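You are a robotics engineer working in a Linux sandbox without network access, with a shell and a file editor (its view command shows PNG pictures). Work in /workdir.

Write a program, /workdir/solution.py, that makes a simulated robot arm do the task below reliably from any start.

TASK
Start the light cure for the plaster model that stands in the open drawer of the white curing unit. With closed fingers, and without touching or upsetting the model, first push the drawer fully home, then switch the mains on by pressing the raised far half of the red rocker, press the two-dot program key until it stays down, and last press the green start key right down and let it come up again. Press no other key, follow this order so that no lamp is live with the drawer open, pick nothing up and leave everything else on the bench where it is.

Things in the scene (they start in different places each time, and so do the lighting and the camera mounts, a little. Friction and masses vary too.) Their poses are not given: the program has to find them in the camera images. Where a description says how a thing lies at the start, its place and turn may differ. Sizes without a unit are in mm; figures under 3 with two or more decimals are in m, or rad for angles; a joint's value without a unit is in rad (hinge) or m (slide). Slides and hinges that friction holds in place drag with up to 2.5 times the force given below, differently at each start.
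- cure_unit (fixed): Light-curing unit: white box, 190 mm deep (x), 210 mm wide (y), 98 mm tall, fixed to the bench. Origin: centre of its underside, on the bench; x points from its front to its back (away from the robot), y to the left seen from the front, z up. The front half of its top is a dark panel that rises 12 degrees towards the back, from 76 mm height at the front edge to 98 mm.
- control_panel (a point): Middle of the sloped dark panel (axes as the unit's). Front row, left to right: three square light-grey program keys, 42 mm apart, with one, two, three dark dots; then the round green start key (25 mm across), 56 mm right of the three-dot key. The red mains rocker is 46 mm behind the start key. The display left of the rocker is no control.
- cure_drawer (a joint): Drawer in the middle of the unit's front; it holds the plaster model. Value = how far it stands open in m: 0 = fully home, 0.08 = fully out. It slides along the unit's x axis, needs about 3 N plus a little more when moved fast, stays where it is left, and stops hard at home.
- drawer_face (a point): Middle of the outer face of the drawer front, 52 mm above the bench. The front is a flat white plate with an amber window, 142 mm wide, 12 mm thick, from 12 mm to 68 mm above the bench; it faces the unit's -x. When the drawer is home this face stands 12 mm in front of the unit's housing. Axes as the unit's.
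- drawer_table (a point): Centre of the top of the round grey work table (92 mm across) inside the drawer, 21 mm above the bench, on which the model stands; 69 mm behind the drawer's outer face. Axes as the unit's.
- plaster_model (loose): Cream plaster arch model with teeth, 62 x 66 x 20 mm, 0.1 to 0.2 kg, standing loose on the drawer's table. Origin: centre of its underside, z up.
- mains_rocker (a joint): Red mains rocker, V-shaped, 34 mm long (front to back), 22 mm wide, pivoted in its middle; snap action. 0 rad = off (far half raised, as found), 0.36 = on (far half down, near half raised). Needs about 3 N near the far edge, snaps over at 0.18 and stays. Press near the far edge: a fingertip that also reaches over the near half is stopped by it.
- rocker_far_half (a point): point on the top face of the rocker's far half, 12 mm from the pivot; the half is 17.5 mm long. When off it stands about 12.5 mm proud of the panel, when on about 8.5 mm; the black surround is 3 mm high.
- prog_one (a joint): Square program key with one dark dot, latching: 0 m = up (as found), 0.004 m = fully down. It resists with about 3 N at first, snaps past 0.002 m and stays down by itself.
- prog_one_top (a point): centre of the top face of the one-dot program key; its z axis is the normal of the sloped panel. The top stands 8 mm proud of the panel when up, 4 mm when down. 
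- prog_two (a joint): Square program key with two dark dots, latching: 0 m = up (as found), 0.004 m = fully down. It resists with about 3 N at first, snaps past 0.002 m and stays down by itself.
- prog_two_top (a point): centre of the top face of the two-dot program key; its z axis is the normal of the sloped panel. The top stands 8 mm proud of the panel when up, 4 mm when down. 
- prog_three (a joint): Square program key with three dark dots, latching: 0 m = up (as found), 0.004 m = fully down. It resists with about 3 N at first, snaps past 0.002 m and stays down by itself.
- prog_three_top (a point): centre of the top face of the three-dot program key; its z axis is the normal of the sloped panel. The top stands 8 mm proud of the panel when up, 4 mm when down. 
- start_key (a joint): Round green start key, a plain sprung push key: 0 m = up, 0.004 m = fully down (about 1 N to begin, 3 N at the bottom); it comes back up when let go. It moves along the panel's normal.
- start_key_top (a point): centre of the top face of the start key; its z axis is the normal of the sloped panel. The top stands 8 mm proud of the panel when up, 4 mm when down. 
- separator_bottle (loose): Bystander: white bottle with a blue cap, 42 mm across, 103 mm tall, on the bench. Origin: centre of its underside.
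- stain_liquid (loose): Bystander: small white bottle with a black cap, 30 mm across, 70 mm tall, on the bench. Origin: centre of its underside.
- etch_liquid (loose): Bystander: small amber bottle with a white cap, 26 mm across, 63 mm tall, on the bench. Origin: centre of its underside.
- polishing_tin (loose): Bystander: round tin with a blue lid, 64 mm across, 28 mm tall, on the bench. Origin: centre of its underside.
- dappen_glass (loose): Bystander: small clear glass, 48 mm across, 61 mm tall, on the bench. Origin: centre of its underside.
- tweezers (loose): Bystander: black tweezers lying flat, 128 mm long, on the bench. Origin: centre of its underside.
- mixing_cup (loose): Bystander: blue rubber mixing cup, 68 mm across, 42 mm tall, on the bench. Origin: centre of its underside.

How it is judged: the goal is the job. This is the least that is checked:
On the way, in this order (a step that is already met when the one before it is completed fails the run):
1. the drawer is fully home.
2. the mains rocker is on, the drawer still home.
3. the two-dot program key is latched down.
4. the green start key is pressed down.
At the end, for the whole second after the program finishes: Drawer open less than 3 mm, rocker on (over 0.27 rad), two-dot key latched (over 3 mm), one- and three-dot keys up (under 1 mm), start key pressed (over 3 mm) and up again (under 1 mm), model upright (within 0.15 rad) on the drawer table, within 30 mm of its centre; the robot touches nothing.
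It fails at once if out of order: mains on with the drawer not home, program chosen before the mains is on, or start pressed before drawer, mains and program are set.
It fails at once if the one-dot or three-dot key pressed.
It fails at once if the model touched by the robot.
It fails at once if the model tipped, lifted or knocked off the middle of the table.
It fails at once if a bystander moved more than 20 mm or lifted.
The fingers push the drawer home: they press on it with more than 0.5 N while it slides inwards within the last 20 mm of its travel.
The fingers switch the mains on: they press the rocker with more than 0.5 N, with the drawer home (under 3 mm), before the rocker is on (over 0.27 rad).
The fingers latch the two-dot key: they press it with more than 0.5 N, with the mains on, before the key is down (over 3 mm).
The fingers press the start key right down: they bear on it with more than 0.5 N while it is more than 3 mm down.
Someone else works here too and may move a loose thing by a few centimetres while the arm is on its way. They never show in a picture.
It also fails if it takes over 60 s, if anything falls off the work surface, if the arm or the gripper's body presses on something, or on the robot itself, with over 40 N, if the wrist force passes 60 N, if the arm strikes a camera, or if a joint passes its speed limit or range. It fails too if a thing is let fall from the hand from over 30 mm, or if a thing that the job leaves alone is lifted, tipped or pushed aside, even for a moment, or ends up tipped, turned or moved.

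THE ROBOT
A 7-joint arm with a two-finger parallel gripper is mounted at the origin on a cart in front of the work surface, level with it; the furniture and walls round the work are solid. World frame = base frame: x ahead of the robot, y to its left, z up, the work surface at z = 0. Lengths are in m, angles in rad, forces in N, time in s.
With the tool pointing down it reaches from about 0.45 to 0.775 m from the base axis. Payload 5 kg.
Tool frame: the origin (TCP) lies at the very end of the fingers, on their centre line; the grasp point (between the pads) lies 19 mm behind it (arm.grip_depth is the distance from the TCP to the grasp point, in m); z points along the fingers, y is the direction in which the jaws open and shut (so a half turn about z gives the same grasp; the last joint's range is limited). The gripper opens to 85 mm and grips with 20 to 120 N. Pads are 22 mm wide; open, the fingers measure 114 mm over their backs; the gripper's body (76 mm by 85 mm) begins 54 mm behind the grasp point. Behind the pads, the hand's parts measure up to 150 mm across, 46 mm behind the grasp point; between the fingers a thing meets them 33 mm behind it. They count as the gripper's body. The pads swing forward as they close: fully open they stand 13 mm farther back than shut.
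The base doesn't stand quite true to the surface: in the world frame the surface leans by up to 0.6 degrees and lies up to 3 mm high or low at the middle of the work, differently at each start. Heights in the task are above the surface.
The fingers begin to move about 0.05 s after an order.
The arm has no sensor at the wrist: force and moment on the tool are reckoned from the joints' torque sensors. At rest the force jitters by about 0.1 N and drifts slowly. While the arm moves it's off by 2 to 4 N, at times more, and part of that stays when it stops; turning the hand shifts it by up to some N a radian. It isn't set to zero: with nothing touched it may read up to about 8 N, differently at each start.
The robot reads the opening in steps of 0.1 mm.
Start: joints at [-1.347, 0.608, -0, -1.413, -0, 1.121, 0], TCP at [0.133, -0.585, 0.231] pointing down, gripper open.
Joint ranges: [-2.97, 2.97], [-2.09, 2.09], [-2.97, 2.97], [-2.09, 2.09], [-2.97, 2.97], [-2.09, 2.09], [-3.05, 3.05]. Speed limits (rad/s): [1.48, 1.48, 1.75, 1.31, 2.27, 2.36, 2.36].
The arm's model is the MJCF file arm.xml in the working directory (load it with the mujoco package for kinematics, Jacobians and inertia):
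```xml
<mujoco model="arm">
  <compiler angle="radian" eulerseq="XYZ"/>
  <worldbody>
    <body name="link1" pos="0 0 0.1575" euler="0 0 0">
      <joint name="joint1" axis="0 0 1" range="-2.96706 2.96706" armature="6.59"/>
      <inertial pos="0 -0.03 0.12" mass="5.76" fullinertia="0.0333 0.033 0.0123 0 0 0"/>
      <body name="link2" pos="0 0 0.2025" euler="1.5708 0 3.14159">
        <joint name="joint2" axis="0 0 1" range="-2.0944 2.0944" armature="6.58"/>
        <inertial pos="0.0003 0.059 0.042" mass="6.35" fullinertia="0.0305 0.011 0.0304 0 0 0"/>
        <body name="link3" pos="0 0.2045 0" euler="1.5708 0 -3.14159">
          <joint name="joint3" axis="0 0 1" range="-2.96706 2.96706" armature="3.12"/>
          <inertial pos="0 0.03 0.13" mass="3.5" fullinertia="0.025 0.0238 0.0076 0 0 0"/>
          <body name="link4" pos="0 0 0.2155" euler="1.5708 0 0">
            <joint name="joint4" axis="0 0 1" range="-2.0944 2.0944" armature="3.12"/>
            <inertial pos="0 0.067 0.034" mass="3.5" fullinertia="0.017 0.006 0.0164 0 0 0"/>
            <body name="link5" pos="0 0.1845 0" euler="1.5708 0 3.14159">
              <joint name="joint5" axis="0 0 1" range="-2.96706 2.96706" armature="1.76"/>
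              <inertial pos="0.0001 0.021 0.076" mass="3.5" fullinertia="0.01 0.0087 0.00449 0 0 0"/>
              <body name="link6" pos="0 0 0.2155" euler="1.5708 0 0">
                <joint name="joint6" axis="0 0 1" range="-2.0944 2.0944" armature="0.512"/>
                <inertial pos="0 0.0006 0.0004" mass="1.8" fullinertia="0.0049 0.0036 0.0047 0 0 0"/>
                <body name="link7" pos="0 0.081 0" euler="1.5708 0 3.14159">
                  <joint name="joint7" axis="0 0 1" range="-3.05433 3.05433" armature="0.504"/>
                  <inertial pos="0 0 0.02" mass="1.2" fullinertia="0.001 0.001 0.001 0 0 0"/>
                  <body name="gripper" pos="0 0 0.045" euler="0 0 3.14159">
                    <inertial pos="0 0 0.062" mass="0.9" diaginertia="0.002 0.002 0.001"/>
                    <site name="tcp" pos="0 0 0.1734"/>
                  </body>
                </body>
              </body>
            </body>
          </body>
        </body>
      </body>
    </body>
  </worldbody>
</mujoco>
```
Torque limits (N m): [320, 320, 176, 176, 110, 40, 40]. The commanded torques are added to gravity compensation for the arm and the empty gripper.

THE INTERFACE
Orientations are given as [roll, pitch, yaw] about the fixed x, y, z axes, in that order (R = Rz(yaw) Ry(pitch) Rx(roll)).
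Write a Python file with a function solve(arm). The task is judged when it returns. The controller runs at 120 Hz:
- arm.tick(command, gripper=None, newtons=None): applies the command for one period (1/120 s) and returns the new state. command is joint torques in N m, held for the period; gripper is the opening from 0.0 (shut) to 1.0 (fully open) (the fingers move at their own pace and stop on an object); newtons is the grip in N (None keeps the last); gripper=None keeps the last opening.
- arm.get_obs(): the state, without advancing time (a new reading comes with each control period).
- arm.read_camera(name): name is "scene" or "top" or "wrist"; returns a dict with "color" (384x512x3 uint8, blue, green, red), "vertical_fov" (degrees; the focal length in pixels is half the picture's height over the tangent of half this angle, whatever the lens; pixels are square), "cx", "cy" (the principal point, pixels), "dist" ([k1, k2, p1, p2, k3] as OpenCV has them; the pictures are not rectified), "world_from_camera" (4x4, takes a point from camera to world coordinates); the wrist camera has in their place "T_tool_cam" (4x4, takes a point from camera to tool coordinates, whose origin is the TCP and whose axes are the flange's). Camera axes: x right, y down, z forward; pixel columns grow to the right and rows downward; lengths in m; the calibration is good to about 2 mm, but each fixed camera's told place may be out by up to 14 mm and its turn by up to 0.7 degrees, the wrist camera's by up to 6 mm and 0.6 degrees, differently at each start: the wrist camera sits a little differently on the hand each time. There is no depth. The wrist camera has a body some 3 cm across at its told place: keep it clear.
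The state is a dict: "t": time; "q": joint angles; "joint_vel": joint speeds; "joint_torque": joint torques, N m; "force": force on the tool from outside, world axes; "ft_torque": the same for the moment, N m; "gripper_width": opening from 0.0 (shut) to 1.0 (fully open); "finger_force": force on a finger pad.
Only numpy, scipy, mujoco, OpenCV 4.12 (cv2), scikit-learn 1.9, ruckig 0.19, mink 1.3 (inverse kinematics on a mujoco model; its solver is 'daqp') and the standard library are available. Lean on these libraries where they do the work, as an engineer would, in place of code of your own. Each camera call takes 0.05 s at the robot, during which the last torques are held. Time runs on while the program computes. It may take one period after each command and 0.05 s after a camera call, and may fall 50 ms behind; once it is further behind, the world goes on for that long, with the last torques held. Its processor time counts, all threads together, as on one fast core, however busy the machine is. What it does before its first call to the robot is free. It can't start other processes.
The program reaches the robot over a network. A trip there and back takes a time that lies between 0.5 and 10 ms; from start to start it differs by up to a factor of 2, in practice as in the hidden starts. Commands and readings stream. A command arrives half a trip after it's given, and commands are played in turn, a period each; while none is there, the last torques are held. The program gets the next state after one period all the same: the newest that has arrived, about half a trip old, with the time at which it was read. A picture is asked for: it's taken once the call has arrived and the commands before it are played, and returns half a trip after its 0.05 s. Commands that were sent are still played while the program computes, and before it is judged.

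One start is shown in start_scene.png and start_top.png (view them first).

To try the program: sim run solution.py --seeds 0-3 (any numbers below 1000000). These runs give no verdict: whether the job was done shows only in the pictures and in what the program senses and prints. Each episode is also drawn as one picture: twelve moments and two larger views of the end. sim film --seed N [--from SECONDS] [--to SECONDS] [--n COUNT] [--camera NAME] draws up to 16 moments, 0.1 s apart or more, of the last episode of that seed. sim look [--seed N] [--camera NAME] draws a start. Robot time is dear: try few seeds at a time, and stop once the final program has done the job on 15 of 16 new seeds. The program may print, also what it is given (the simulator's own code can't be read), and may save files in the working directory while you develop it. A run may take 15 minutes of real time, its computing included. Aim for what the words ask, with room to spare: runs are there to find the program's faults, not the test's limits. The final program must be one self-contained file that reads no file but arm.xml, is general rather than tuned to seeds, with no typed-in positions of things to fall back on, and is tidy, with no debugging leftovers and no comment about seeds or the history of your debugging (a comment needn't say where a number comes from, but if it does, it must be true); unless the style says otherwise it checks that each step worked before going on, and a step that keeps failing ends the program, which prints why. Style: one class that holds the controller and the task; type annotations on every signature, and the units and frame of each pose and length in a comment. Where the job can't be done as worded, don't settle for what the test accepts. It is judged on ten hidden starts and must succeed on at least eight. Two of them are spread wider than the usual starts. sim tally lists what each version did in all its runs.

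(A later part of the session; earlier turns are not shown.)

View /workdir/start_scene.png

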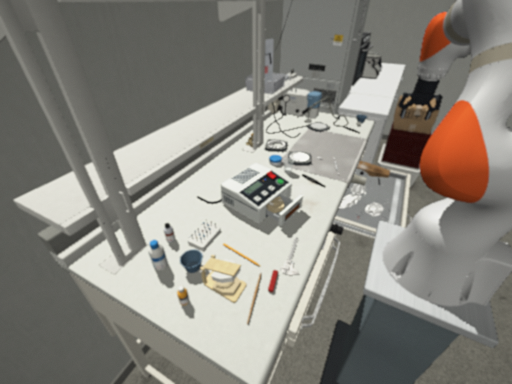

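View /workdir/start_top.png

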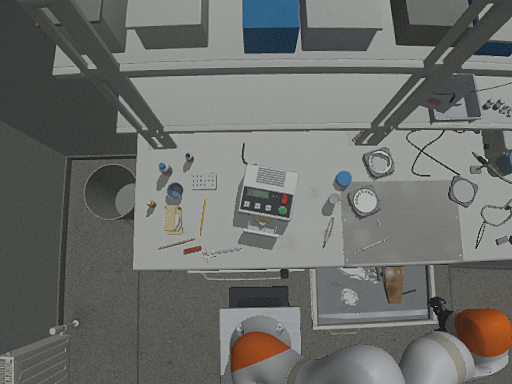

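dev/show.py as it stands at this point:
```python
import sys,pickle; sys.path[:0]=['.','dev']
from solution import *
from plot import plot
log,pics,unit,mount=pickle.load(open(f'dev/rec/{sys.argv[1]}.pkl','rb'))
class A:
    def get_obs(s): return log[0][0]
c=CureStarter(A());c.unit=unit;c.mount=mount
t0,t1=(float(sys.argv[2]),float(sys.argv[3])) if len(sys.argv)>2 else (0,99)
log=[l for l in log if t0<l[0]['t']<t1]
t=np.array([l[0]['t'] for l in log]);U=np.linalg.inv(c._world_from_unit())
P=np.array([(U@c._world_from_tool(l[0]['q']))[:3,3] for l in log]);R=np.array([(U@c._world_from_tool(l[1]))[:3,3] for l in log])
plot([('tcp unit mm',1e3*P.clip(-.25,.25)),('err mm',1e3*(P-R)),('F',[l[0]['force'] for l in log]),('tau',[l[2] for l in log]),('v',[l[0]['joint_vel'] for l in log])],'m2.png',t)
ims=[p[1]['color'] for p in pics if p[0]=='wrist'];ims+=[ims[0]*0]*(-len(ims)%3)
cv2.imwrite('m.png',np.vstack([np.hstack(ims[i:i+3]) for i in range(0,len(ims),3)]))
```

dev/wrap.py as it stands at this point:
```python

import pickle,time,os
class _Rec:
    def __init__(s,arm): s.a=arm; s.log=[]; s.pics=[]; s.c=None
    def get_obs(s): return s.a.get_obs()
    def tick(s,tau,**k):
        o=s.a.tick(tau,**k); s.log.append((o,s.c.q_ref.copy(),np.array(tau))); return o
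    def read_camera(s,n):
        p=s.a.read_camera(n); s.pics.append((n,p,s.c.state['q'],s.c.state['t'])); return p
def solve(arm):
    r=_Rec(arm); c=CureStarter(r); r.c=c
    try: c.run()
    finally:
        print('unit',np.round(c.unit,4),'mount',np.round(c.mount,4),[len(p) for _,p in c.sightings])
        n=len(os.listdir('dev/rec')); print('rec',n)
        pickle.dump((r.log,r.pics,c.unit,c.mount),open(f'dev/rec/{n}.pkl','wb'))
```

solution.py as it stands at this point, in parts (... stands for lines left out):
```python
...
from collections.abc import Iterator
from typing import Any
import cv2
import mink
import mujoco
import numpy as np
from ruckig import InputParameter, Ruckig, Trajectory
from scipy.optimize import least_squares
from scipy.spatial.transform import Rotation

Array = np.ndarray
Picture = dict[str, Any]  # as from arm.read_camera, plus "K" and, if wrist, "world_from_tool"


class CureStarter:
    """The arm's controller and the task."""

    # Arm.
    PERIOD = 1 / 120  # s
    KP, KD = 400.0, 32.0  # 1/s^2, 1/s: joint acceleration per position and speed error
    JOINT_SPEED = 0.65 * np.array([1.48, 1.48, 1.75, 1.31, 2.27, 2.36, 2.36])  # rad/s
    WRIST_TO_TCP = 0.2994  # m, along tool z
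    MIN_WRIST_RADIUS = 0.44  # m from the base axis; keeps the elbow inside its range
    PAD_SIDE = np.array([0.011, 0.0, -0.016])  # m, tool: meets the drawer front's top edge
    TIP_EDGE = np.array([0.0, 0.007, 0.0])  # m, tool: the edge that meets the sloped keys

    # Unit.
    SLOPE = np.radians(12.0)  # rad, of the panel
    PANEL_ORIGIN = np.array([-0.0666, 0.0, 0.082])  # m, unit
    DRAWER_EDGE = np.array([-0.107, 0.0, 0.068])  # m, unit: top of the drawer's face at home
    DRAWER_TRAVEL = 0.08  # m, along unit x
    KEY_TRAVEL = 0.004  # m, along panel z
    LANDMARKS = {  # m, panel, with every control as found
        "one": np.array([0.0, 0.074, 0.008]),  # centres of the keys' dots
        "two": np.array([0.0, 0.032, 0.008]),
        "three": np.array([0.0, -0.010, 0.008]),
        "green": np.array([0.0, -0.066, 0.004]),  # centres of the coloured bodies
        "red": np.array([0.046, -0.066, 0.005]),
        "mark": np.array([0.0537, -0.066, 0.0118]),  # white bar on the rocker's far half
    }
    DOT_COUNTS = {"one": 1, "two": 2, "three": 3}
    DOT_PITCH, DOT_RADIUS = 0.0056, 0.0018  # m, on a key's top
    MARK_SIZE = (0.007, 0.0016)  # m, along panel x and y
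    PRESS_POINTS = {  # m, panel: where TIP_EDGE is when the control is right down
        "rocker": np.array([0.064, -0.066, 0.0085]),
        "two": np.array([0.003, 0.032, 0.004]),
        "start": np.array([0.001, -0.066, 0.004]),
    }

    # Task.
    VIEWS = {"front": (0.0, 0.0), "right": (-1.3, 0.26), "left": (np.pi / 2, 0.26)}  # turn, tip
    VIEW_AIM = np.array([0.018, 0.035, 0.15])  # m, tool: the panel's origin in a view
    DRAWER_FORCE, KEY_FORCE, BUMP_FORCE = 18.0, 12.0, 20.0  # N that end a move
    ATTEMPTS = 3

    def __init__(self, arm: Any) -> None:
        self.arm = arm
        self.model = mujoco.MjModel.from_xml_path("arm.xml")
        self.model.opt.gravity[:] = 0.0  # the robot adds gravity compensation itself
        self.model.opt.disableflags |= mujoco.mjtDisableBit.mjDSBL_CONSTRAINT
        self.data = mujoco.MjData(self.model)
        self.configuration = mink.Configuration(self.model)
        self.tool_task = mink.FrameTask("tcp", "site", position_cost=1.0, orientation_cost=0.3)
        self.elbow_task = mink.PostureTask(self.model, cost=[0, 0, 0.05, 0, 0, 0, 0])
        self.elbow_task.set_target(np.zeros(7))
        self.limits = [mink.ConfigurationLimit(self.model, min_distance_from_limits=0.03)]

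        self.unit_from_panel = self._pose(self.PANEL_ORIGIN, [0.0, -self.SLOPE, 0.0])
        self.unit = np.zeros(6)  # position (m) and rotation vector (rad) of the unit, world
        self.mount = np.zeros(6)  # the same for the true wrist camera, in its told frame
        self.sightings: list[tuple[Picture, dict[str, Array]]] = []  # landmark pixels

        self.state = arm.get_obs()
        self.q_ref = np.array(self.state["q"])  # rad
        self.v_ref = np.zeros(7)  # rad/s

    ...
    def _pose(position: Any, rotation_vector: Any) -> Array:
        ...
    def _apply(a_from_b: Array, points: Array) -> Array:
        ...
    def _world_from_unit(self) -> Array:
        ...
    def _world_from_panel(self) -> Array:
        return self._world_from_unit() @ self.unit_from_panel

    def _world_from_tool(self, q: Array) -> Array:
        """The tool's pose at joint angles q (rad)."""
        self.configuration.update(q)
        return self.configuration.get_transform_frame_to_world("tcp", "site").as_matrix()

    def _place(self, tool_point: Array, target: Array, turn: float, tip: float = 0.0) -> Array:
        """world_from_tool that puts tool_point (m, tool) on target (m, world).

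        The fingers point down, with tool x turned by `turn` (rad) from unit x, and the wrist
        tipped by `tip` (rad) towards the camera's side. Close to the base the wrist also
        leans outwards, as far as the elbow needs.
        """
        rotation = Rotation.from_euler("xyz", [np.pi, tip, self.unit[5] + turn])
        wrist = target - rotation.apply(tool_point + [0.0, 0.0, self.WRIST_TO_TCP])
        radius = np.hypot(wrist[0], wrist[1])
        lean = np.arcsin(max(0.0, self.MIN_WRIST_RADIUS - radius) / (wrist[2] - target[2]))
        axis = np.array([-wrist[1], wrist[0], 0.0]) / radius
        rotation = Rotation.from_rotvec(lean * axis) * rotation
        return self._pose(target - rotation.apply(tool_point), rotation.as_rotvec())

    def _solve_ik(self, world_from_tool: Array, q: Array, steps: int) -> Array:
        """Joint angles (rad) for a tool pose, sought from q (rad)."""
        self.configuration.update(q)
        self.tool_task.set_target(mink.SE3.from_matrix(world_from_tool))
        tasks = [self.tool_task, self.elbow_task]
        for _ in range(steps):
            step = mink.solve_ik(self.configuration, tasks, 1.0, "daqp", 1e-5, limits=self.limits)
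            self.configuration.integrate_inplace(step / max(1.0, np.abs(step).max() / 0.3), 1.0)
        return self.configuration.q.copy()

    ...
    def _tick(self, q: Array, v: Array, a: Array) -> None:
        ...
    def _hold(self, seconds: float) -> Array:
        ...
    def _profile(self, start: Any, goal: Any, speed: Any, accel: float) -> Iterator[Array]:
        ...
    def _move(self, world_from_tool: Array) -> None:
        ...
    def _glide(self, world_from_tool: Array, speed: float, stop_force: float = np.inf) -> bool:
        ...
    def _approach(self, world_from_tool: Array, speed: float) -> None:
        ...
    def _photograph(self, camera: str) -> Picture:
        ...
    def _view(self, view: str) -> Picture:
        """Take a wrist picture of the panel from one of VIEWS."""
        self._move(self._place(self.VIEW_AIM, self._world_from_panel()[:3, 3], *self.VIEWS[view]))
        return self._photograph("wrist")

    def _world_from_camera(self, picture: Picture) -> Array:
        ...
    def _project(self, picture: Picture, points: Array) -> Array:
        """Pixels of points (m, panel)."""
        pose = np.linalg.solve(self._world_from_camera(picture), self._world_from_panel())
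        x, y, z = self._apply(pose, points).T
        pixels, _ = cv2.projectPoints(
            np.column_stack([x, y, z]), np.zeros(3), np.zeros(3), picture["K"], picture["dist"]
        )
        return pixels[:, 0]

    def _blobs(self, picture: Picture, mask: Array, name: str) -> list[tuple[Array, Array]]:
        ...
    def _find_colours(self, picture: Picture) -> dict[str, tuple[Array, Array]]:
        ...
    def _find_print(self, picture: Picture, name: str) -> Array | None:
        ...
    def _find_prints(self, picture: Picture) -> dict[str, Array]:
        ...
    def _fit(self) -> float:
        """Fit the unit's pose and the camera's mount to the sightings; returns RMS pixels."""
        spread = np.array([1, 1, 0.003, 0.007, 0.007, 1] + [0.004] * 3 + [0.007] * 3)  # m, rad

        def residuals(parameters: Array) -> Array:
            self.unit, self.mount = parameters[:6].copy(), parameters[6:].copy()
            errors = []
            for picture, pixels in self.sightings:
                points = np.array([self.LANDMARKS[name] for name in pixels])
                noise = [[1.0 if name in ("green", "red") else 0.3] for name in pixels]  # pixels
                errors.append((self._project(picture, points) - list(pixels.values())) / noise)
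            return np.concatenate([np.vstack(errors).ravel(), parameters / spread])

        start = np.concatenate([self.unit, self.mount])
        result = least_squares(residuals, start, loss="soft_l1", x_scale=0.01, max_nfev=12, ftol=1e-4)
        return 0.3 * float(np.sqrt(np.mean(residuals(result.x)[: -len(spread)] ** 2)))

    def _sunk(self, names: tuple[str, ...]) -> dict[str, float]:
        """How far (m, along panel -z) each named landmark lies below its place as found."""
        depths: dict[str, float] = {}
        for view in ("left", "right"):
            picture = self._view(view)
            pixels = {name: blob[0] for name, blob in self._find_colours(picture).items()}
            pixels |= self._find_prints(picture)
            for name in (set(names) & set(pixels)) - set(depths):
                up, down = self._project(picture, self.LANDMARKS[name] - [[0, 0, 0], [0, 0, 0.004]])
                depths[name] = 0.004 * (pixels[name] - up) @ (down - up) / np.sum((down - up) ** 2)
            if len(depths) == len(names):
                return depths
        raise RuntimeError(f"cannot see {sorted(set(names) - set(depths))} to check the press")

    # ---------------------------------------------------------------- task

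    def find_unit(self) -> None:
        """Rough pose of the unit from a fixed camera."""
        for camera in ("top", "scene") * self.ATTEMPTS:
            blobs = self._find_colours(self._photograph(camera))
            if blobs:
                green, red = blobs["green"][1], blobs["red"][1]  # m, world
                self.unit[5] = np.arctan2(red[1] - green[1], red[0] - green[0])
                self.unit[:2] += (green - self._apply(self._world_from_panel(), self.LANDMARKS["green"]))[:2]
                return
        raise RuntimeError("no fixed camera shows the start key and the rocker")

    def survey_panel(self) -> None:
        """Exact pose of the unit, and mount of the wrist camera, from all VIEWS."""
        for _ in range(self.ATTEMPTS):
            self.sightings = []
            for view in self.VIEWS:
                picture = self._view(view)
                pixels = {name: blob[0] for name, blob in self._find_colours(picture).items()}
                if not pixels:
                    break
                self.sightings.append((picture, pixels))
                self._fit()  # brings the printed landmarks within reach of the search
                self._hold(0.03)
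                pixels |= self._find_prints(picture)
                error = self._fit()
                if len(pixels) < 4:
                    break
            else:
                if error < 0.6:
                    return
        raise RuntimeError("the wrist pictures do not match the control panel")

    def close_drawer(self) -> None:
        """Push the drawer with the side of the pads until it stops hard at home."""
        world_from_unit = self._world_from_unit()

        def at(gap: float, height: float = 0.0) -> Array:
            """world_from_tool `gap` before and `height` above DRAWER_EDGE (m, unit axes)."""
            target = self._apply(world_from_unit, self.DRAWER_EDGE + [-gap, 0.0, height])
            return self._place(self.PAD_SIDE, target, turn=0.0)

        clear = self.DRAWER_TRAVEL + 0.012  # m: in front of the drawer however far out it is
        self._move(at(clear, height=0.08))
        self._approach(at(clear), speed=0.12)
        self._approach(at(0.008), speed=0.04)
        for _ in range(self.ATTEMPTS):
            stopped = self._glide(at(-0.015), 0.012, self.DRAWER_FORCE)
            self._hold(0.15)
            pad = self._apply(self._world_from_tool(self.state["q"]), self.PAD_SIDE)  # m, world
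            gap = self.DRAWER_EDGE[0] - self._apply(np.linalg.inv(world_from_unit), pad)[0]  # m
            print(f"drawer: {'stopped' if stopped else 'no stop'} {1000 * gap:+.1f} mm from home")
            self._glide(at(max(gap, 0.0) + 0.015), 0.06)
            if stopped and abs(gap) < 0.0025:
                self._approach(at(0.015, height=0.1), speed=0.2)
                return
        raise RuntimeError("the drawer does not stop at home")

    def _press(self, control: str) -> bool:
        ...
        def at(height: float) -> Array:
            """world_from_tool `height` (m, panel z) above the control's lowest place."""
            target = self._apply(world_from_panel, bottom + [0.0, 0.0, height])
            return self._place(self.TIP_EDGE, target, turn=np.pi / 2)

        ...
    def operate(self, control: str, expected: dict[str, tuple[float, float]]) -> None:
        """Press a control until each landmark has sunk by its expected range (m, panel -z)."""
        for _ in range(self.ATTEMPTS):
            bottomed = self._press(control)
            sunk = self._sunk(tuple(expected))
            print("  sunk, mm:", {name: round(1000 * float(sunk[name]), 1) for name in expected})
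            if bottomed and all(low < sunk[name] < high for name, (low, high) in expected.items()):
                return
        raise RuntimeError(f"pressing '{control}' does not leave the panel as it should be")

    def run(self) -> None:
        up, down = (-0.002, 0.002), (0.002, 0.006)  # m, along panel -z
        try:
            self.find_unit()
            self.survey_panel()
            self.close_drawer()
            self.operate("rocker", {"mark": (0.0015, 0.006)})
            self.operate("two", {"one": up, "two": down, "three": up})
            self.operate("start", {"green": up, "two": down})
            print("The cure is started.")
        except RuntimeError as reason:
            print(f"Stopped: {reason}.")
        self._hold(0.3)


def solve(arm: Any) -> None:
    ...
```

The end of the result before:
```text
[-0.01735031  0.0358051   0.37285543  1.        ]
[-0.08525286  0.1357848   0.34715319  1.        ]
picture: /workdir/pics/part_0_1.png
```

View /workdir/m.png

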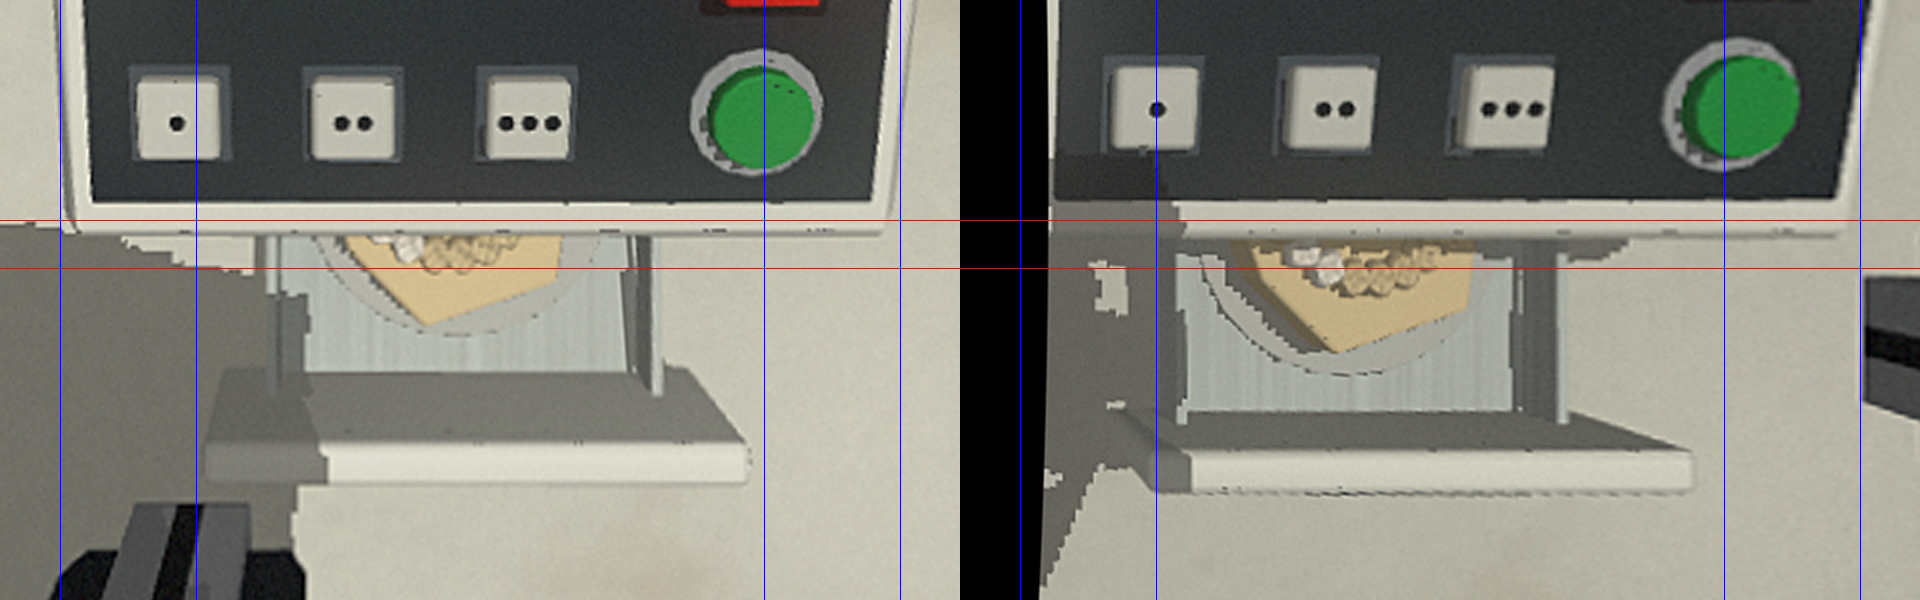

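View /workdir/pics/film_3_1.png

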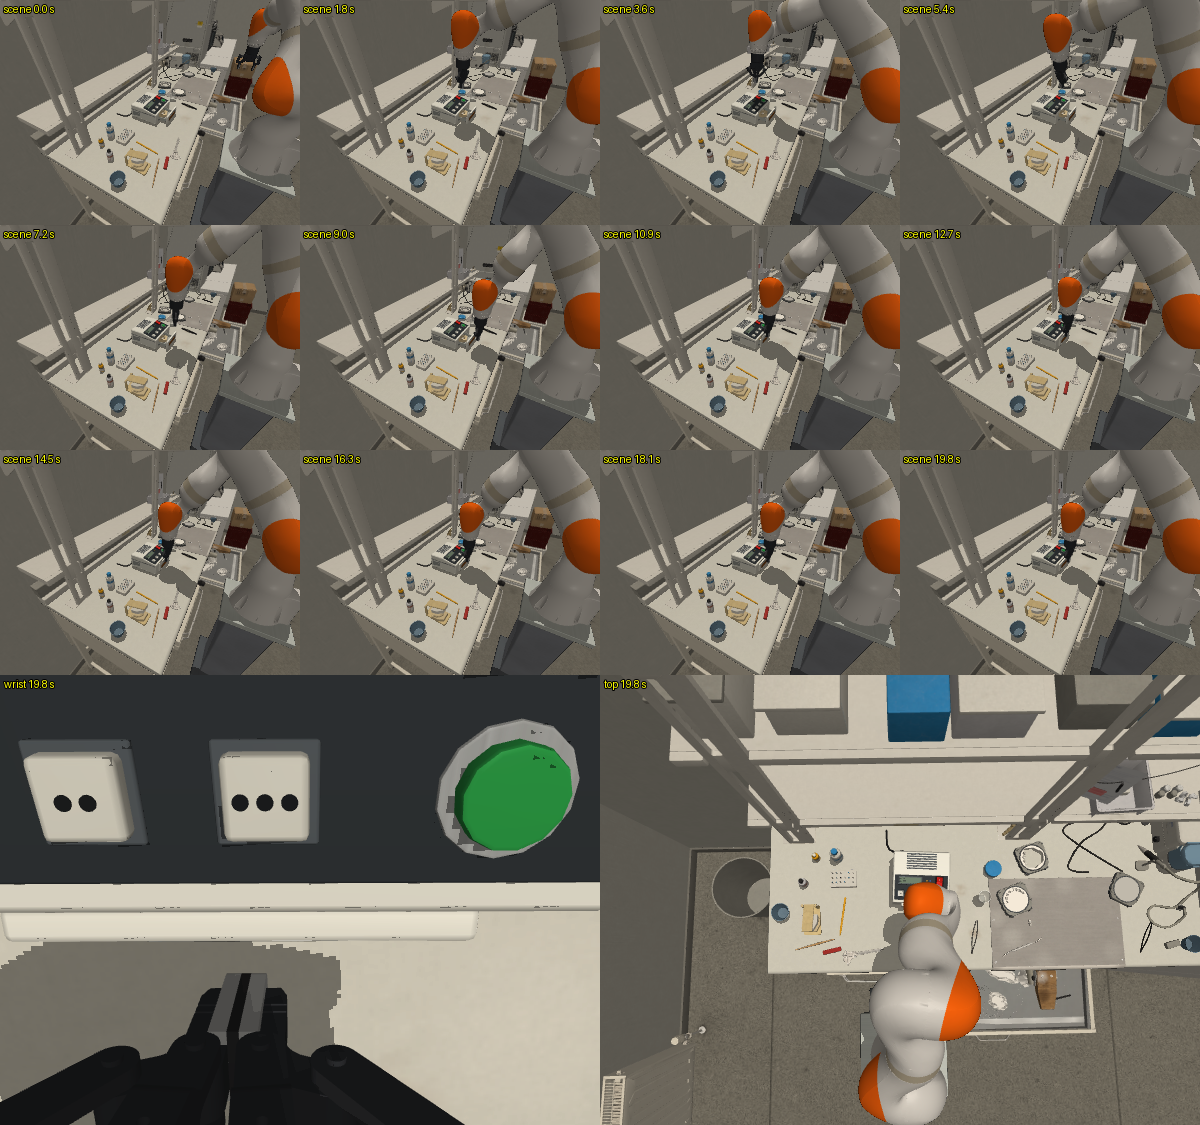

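```bash
cd /workdir; sed -i 's/\[-0.0666, 0.0, 0.082\]/[-0.0622, 0.0, 0.083]/; s/= 18.0, 12.0, 20.0/= 14.0, 12.0, 20.0/; s/at(-0.015), 0.012/at(-0.018), 0.012/' solution.py; cat solution.py dev/wrap.py > dev/run.py; sim run dev/run.py --seeds 3; python dev/show.py 1 6 60
```

View /workdir/m.png

View /workdir/m2.png

```text
seed 3: ran (30.83 s, 0.08 s of it while the program computed)
  peaks (forces smoothed over 0.04 s; joint_speed as a share of its limit): {'wrist_N': 24.08, 'joint_speed': 0.65}
  printed:
    drawer: stopped +0.0 mm from home
    rocker: stopped -0.1 mm from down
      sunk, mm: {'mark': 2.9}
    two: stopped -0.4 mm from down
      sunk, mm: {'one': 0.2, 'two': 4.0, 'three': 0.3}
    start: stopped -0.5 mm from down
      sunk, mm: {'green': -0.8, 'two': 4.2}
    The cure is started.
    unit [ 0.5351 -0.1716 -0.0036  0.0015 -0.0062  0.1389] mount [-0.0006 -0.0003  0.0021  0.0017  0.0023  0.0021] [6, 6, 6]
    rec 1
seed 3 drawn, picture: /workdir/pics/film_4_3.png
1 run
```

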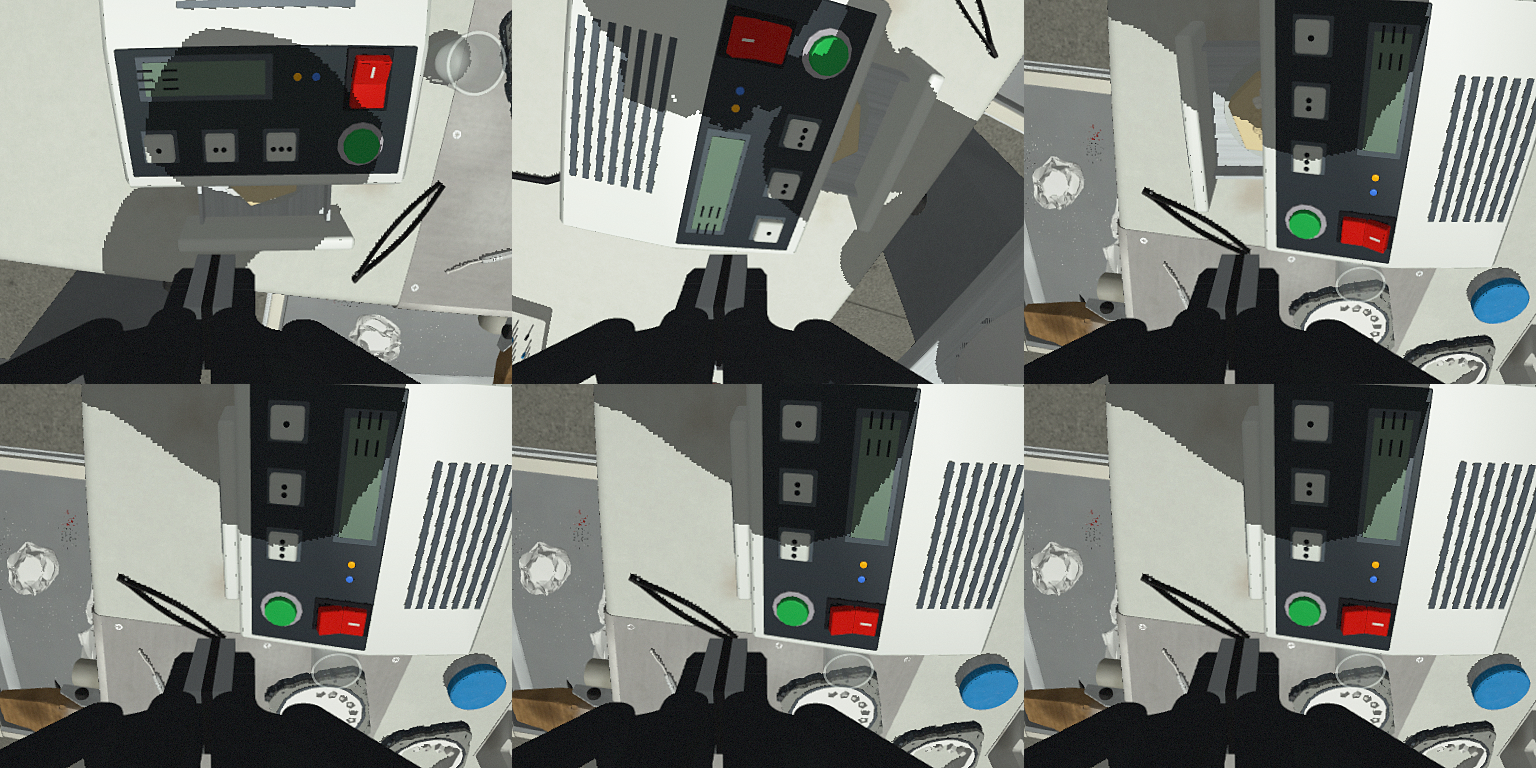

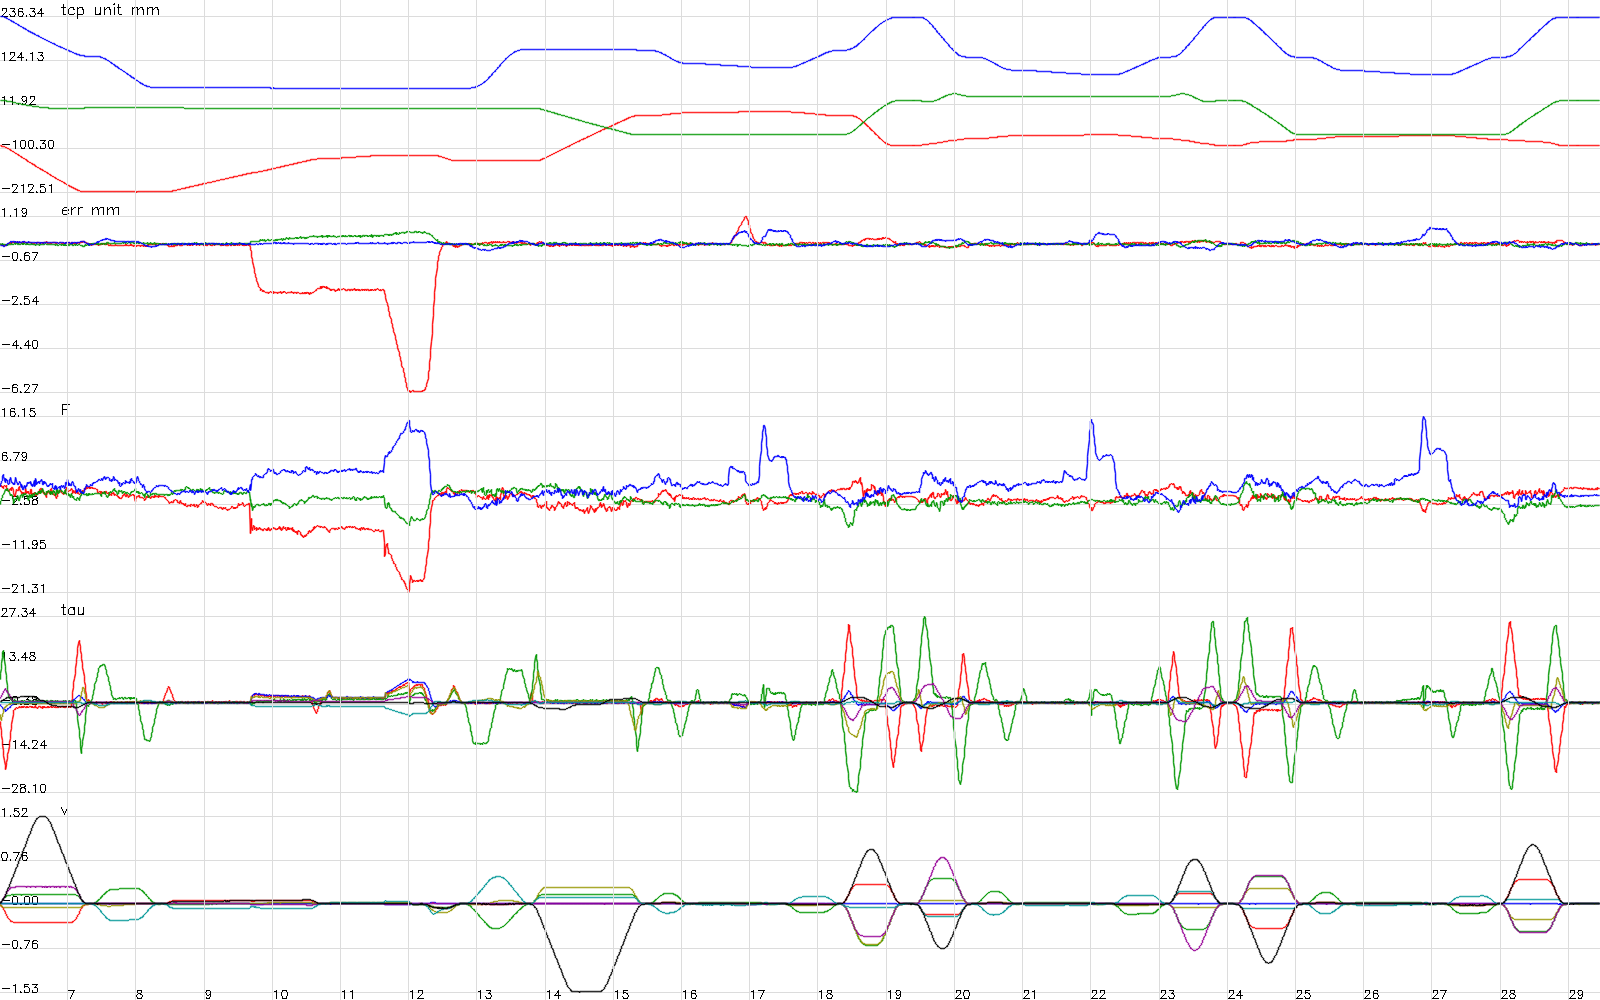

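```bash
cd /workdir; python - <<'E'
s=open('solution.py').read()
def rep(a,b):
    global s
    assert s.count(a)==1,a
    s=s.replace(a,b)
rep('''        self.sightings: list[tuple[Picture, dict[str, Array]]] = []  # landmark pixels
''','''        self.sightings: dict[str, tuple[Picture, dict[str, Array]]] = {}  # landmark pixels by view
''')
rep("for picture, pixels in self.sightings:","for picture, pixels in self.sightings.values():")
rep("self.sightings = []","self.sightings = {}")
rep("self.sightings.append((picture, pixels))","self.sightings[view] = (picture, pixels)")
rep('''        result = least_squares(residuals, start, loss="soft_l1", x_scale=0.01, max_nfev=12, ftol=1e-4)
''','''        result = least_squares(
            residuals, start, loss="soft_l1", x_scale=0.01, ftol=1e-4, max_nfev=20
        )
''')
rep('''        x, y, z = self._apply(pose, points).T
        pixels, _ = cv2.projectPoints(
            np.column_stack([x, y, z]), np.zeros(3), np.zeros(3), picture["K"], picture["dist"]
        )
''','''        pixels, _ = cv2.projectPoints(
            self._apply(pose, points), np.zeros(3), np.zeros(3), picture["K"], picture["dist"]
        )
''')
rep('''                self.unit[:2] += (green - self._apply(self._world_from_panel(), self.LANDMARKS["green"]))[:2]
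''','''                placed = self._apply(self._world_from_panel(), self.LANDMARKS["green"])  # m, world
                self.unit[:2] += (green - placed)[:2]
''')
a=s.index("    def _sunk(");b=s.index("    # ---------------------------------------------------------------- task")
s=s[:a]+'''    def _sink(self, picture: Picture, name: str, pixel: Array) -> float:
        """How far (m, along panel -z) a landmark seen at a pixel lies below its modelled place."""
        shift = np.array([0.0, 0.0, -0.001])  # m, panel
        up, down = self._project(picture, self.LANDMARKS[name] + [0 * shift, shift])
        return float(-shift[2] * (pixel - up) @ (down - up) / np.sum((down - up) ** 2))

    def _inspect(self, names: set[str]) -> dict[str, float]:
        """How far (m, along panel -z) each named landmark has sunk since the survey."""
        sunk: dict[str, float] = {}
        for view in ("left", "right"):
            picture = self._view(view)
            pixels = {name: blob[0] for name, blob in self._find_colours(picture).items()}
            pixels |= self._find_prints(picture)
            old_picture, old_pixels = self.sightings[view]
            for name in (names & pixels.keys()) - sunk.keys():
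                sunk[name] = self._sink(picture, name, pixels[name])
                if name in old_pixels:
                    sunk[name] -= self._sink(old_picture, name, old_pixels[name])
            if sunk.keys() == names:
                return sunk
        raise RuntimeError(f"cannot make out {sorted(names - sunk.keys())} to check the press")

'''+s[b:]
rep("self._sunk(tuple(expected))","self._inspect(set(expected))")
rep("round(1000 * float(sunk[name]), 1)","round(1000 * sunk[name], 1)")
rep('''        up, down = (-0.002, 0.002), (0.002, 0.006)  # m, along panel -z
''','''        """Do the job, or print why it cannot go on."""
        up, down = (-0.001, 0.001), (0.003, 0.005)  # m, along panel -z
        rocked = (0.002, 0.005)  # m, the same for the rocker's bar
''')
rep('{"mark": (0.0015, 0.006)}','{"mark": rocked}')
rep('''    KEY_TRAVEL = 0.004  # m, along panel z
''','')
open('solution.py','w').write(s)
E
sed -i 's/in c.sightings\]/in c.sightings.values()]/' dev/wrap.py
cat > dev/sweep.py <<'E'
import sys,itertools; sys.path[:0]=['.']
from solution import *
import io,contextlib
from multiprocessing import Pool
VL=np.array([1.48,1.48,1.75,1.31,2.27,2.36,2.36]);QL=np.array([2.967,2.094,2.967,2.094,2.967,2.094,3.054])
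class A:
    def get_obs(s): return {'q':np.array([-1.347,0.608,0,-1.413,0,1.121,0]),'joint_vel':np.zeros(7),'force':np.zeros(3)}
class C(CureStarter):
    ATTEMPTS=1
    def _tick(s,q,v,a):
        s.q_ref,s.v_ref=q,v;s.state=dict(s.state,q=q);s.L.append((q,v))
    def _photograph(s,c): return None
def one(u):
    c=C(A());c.L=[];c.unit[:]=[u[0],u[1],0,0,0,u[2]];msg=''
    with contextlib.redirect_stdout(io.StringIO()):
        try:
            for v in c.VIEWS: c._view(v)
            try: c.close_drawer()
            except RuntimeError as e:
                if 'home' not in str(e): raise
            c._glide(c._place(c.PAD_SIDE,c._apply(c._world_from_unit(),c.DRAWER_EDGE+[-.015,0,.1]),0),.2)
            for k in c.PRESS_POINTS: c._press(k);c._view('left')
        except RuntimeError as e: msg=str(e)
    q=np.array([l[0] for l in c.L]);v=np.array([l[1] for l in c.L]);T=np.array([c._world_from_tool(x) for x in q[::3]])
    # spheres: camera, linkage tips, body, flange, wrist
    S=[((.078,.0145,-.1424),.025),((0,.055,-.07),.02),((0,-.055,-.07),.02),((0,0,-.12),.05),((0,0,-.2),.055),((0,0,-.3),.09)]
    d=9
    for p,r in S:
        w=T[:,:3,:3]@p+T[:,:3,3];d=min(d,(np.hypot((.79-w[:,0]).clip(0),(w[:,2]-.245).clip(0))-r).min())
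    return u,msg,(abs(v)/VL).max().round(2),(QL-abs(q)).min(0).round(2)[[3,4,6]],q[:,5].min().round(2),round(d,3)
with Pool(4) as p:
    for r in p.map(one,list(itertools.product([.5,.6,.72],[-.27,-.08,.1],[-.45,0,.45]))): print(*r)
E
OMP_NUM_THREADS=1 python dev/sweep.py
```

```text
(0.5, -0.27, -0.45)  0.65 [0.08 2.66 1.3 ] 0.51 0.25
(0.5, -0.27, 0)  0.65 [0.08 2.65 0.81] 0.53 0.222
(0.5, -0.27, 0.45)  0.65 [0.17 2.76 0.36] 0.57 0.198
(0.5, -0.08, -0.45)  0.65 [0.08 2.66 1.65] 0.59 0.25
(0.5, -0.08, 0)  0.65 [0.08 2.67 1.15] 0.58 0.222
(0.5, -0.08, 0.45)  0.65 [0.08 2.7  0.67] 0.55 0.198
(0.5, 0.1, -0.45)  0.65 [0.08 2.64 1.45] 0.53 0.231
(0.5, 0.1, 0)  0.65 [0.08 2.68 1.55] 0.59 0.222
(0.5, 0.1, 0.45)  0.65 [0.08 2.66 1.05] 0.58 0.198
(0.6, -0.27, -0.45)  0.65 [0.11 2.69 1.4 ] 0.52 0.153
(0.6, -0.27, 0)  0.65 [0.19 2.66 0.91] 0.56 0.122
(0.6, -0.27, 0.45)  0.65 [0.41 2.74 0.46] 0.69 0.098
(0.6, -0.08, -0.45)  0.65 [0.08 2.68 1.7 ] 0.57 0.153
(0.6, -0.08, 0)  0.65 [0.08 2.66 1.21] 0.56 0.122
(0.6, -0.08, 0.45)  0.65 [0.1  2.66 0.73] 0.52 0.098
(0.6, 0.1, -0.45)  0.65 [0.12 2.67 1.42] 0.53 0.153
(0.6, 0.1, 0)  0.65 [0.08 2.69 1.54] 0.57 0.122
(0.6, 0.1, 0.45)  0.65 [0.08 2.65 1.04] 0.58 0.098
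(0.72, -0.27, -0.45)  0.65 [0.46 2.71 1.49] 0.71 0.033
(0.72, -0.27, 0)  0.65 [0.51 2.69 1.  ] 0.74 0.002
(0.72, -0.27, 0.45) the unit is out of the arm's reach 0.65 [0.68 2.97 2.2 ] 1.12 0.126
(0.72, -0.08, -0.45)  0.65 [0.36 2.7  1.6 ] 0.66 0.033
(0.72, -0.08, 0)  0.65 [0.31 2.68 1.26] 0.63 0.002
(0.72, -0.08, 0.45)  0.65 [0.45 2.69 0.78] 0.71 -0.02
(0.72, 0.1, -0.45)  0.65 [0.47 2.69 1.36] 0.72 0.033
(0.72, 0.1, 0)  0.65 [0.32 2.71 1.53] 0.64 0.002
(0.72, 0.1, 0.45)  0.65 [0.36 2.68 1.04] 0.66 -0.02
```

```bash
cd /workdir; python - <<'E'
s=open('solution.py').read()
def rep(a,b):
    global s
    assert s.count(a)==1,a
    s=s.replace(a,b)
a=s.index("    def _place(");b=s.index("    def _solve_ik")
s=s[:a]+'''    def _place(self, tool_point: Array, target: Array, attitude: Attitude) -> Array:
        """world_from_tool that puts tool_point (m, tool) on target (m, world).

        Very near to the base or far from it, the hand leans as much as the elbow needs.
        """
        turn, roll, pitch = attitude
        rotation = Rotation.from_euler("ZXYZX", [0, 0, 0, 0, 0]) if False else None
'''+s[b:]
a=s.index("        rotation = Rotation.from_euler(\"ZXYZX\"");b=s.index("    def _solve_ik")
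s=s[:a]+'''        tilt = Rotation.from_euler("xyz", [roll, pitch, self.unit[5]])
        rotation = tilt * Rotation.from_euler("xz", [np.pi, turn])
        wrist = target - rotation.apply(tool_point + [0.0, 0.0, self.WRIST_TO_TCP])  # m, world
        radius = np.hypot(wrist[0], wrist[1])
        lean = np.arctan2(np.clip(radius, *self.WRIST_RADII) - radius, wrist[2] - target[2])
        axis = np.array([-wrist[1], wrist[0], 0.0]) / radius
        rotation = Rotation.from_rotvec(lean * axis) * rotation
        return self._pose(target - rotation.apply(tool_point), rotation.as_rotvec())

'''+s[b:]
rep('''Picture = dict''','''# Of the hand, from fingers down and tool x along unit x: rad about unit z, then x, then y.
Attitude = tuple[float, float, float]
Picture = dict''')
rep("    MIN_WRIST_RADIUS = 0.44  # m from the base axis; keeps the elbow inside its range","    WRIST_RADII = (0.45, 0.72)  # m from the base axis: the elbow neither folds nor straightens")
rep('''    VIEWS = {"front": (0.0, 0.0), "right": (-1.3, 0.26), "left": (np.pi / 2, 0.26)}  # turn, tip
''','''    VIEWS = {"front": (0.0, 0.0, 0.0), "right": (-1.3, 0.26, 0.0), "left": (1.57, -0.26, 0.0)}
    PUSH_ATTITUDE = (0.0, 0.0, 0.0)
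    PRESS_ATTITUDE = (1.57, 0.0, -0.14)  # keeps camera and hand clear of the shelf behind
''')
rep("*self.VIEWS[view]","self.VIEWS[view]")
rep("target, turn=0.0)","target, self.PUSH_ATTITUDE)")
rep("target, turn=np.pi / 2)","target, self.PRESS_ATTITUDE)")
rep("[0.064, -0.066, 0.0085]","[0.066, -0.066, 0.0085]")
rep('"two": np.array([0.003, 0.032, 0.004])','"two": np.array([0.005, 0.032, 0.004])')
rep('"start": np.array([0.001, -0.066, 0.004])','"start": np.array([0.004, -0.066, 0.004])')
open('solution.py','w').write(s)
E
sed -i 's/,0,.1\]),0),.2)/,0,.1]),c.PUSH_ATTITUDE),.2)/; s/\[.5,.6,.72\]/[.48,.58,.71]/' dev/sweep.py; OMP_NUM_THREADS=1 python dev/sweep.py;  cat solution.py dev/wrap.py > dev/run.py; sim run dev/run.py --seeds 17,23 || true
```

```text
(0.48, -0.27, -0.45)  0.65 [0.09 2.66 1.2 ] 0.45 0.283
(0.48, -0.27, 0)  0.65 [0.11 2.67 0.61] 0.49 0.25
(0.48, -0.27, 0.45)  0.65 [0.15 2.73 0.15] 0.55 0.225
(0.48, -0.08, -0.45)  0.65 [0.06 2.65 1.68] 0.57 0.268
(0.48, -0.08, 0)  0.65 [0.05 2.68 1.04] 0.5 0.25
(0.48, -0.08, 0.45)  0.65 [0.09 2.71 0.42] 0.5 0.225
(0.48, 0.1, -0.45)  0.65 [0.1  2.68 1.38] 0.55 0.242
(0.48, 0.1, 0)  0.65 [0.06 2.65 1.58] 0.53 0.243
(0.48, 0.1, 0.45)  0.65 [0.06 2.67 0.93] 0.52 0.225
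(0.58, -0.27, -0.45)  0.65 [0.11 2.68 1.36] 0.57 0.183
(0.58, -0.27, 0)  0.65 [0.14 2.66 0.77] 0.54 0.15
(0.58, -0.27, 0.45)  0.65 [0.35 2.74 0.29] 0.66 0.125
(0.58, -0.08, -0.45)  0.65 [0.11 2.66 1.74] 0.47 0.183
(0.58, -0.08, 0)  0.65 [0.11 2.66 1.12] 0.48 0.15
(0.58, -0.08, 0.45)  0.65 [0.11 2.66 0.56] 0.52 0.125
(0.58, 0.1, -0.45)  0.65 [0.11 2.67 1.41] 0.49 0.183
(0.58, 0.1, 0)  0.65 [0.11 2.67 1.56] 0.48 0.15
(0.58, 0.1, 0.45)  0.65 [0.11 2.65 0.93] 0.49 0.125
(0.71, -0.27, -0.45)  0.65 [0.42 2.7  1.48] 0.69 0.053
(0.71, -0.27, 0)  0.65 [0.48 2.69 0.92] 0.72 0.026
(0.71, -0.27, 0.45)  0.65 [0.68 2.75 0.42] 0.81 0.009
(0.71, -0.08, -0.45)  0.65 [0.33 2.69 1.64] 0.64 0.053
(0.71, -0.08, 0)  0.65 [0.28 2.68 1.21] 0.62 0.02
(0.71, -0.08, 0.45)  0.65 [0.42 2.69 0.68] 0.69 -0.005
(0.71, 0.1, -0.45)  0.65 [0.44 2.71 1.37] 0.7 0.053
(0.71, 0.1, 0)  0.65 [0.29 2.69 1.54] 0.62 0.02
(0.71, 0.1, 0.45)  0.65 [0.33 2.67 0.97] 0.64 -0.005
seed 17: ran (31.36 s, 0.09 s of it while the program computed)
  peaks (forces smoothed over 0.04 s; joint_speed as a share of its limit): {'wrist_N': 25.08, 'joint_speed': 0.65}
  printed:
    drawer: stopped +0.0 mm from home
    rocker: stopped -0.3 mm from down
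      sunk, mm: {'mark': 2.8}
    two: stopped +0.1 mm from down
      sunk, mm: {'one': -0.6, 'two': 3.9, 'three': 0.0}
    start: stopped -0.2 mm from down
      sunk, mm: {'green': -0.2, 'two': 3.9}
    The cure is started.
    unit [ 6.691e-01 -1.552e-01 -4.000e-04  4.100e-03 -1.600e-03  2.569e-01] mount [-0.      0.0014  0.0051 -0.0024 -0.0007 -0.0021] [6, 6, 6]
    rec 2
seed 23: ran (32.17 s, 0.11 s of it while the program computed)
  peaks (forces smoothed over 0.04 s; joint_speed as a share of its limit): {'wrist_N': 23.73, 'joint_speed': 0.65}
  printed:
    drawer: stopped -0.0 mm from home
    rocker: stopped -0.8 mm from down
      sunk, mm: {'mark': 2.8}
    two: stopped -0.7 mm from down
      sunk, mm: {'one': -0.3, 'two': 4.2, 'three': 0.1}
    start: stopped -0.8 mm from down
      sunk, mm: {'green': 0.1, 'two': 4.2}
    The cure is started.
    unit [ 0.6261  0.0054  0.0035 -0.0047 -0.0026 -0.2516] mount [-0.0013 -0.0019  0.0036  0.0047 -0.0013 -0.0012] [6, 6, 6]
    rec 3
seed 17 drawn, picture: /workdir/pics/film_6_17.png
seed 23 drawn, picture: /workdir/pics/film_6_23.png
2 run
```

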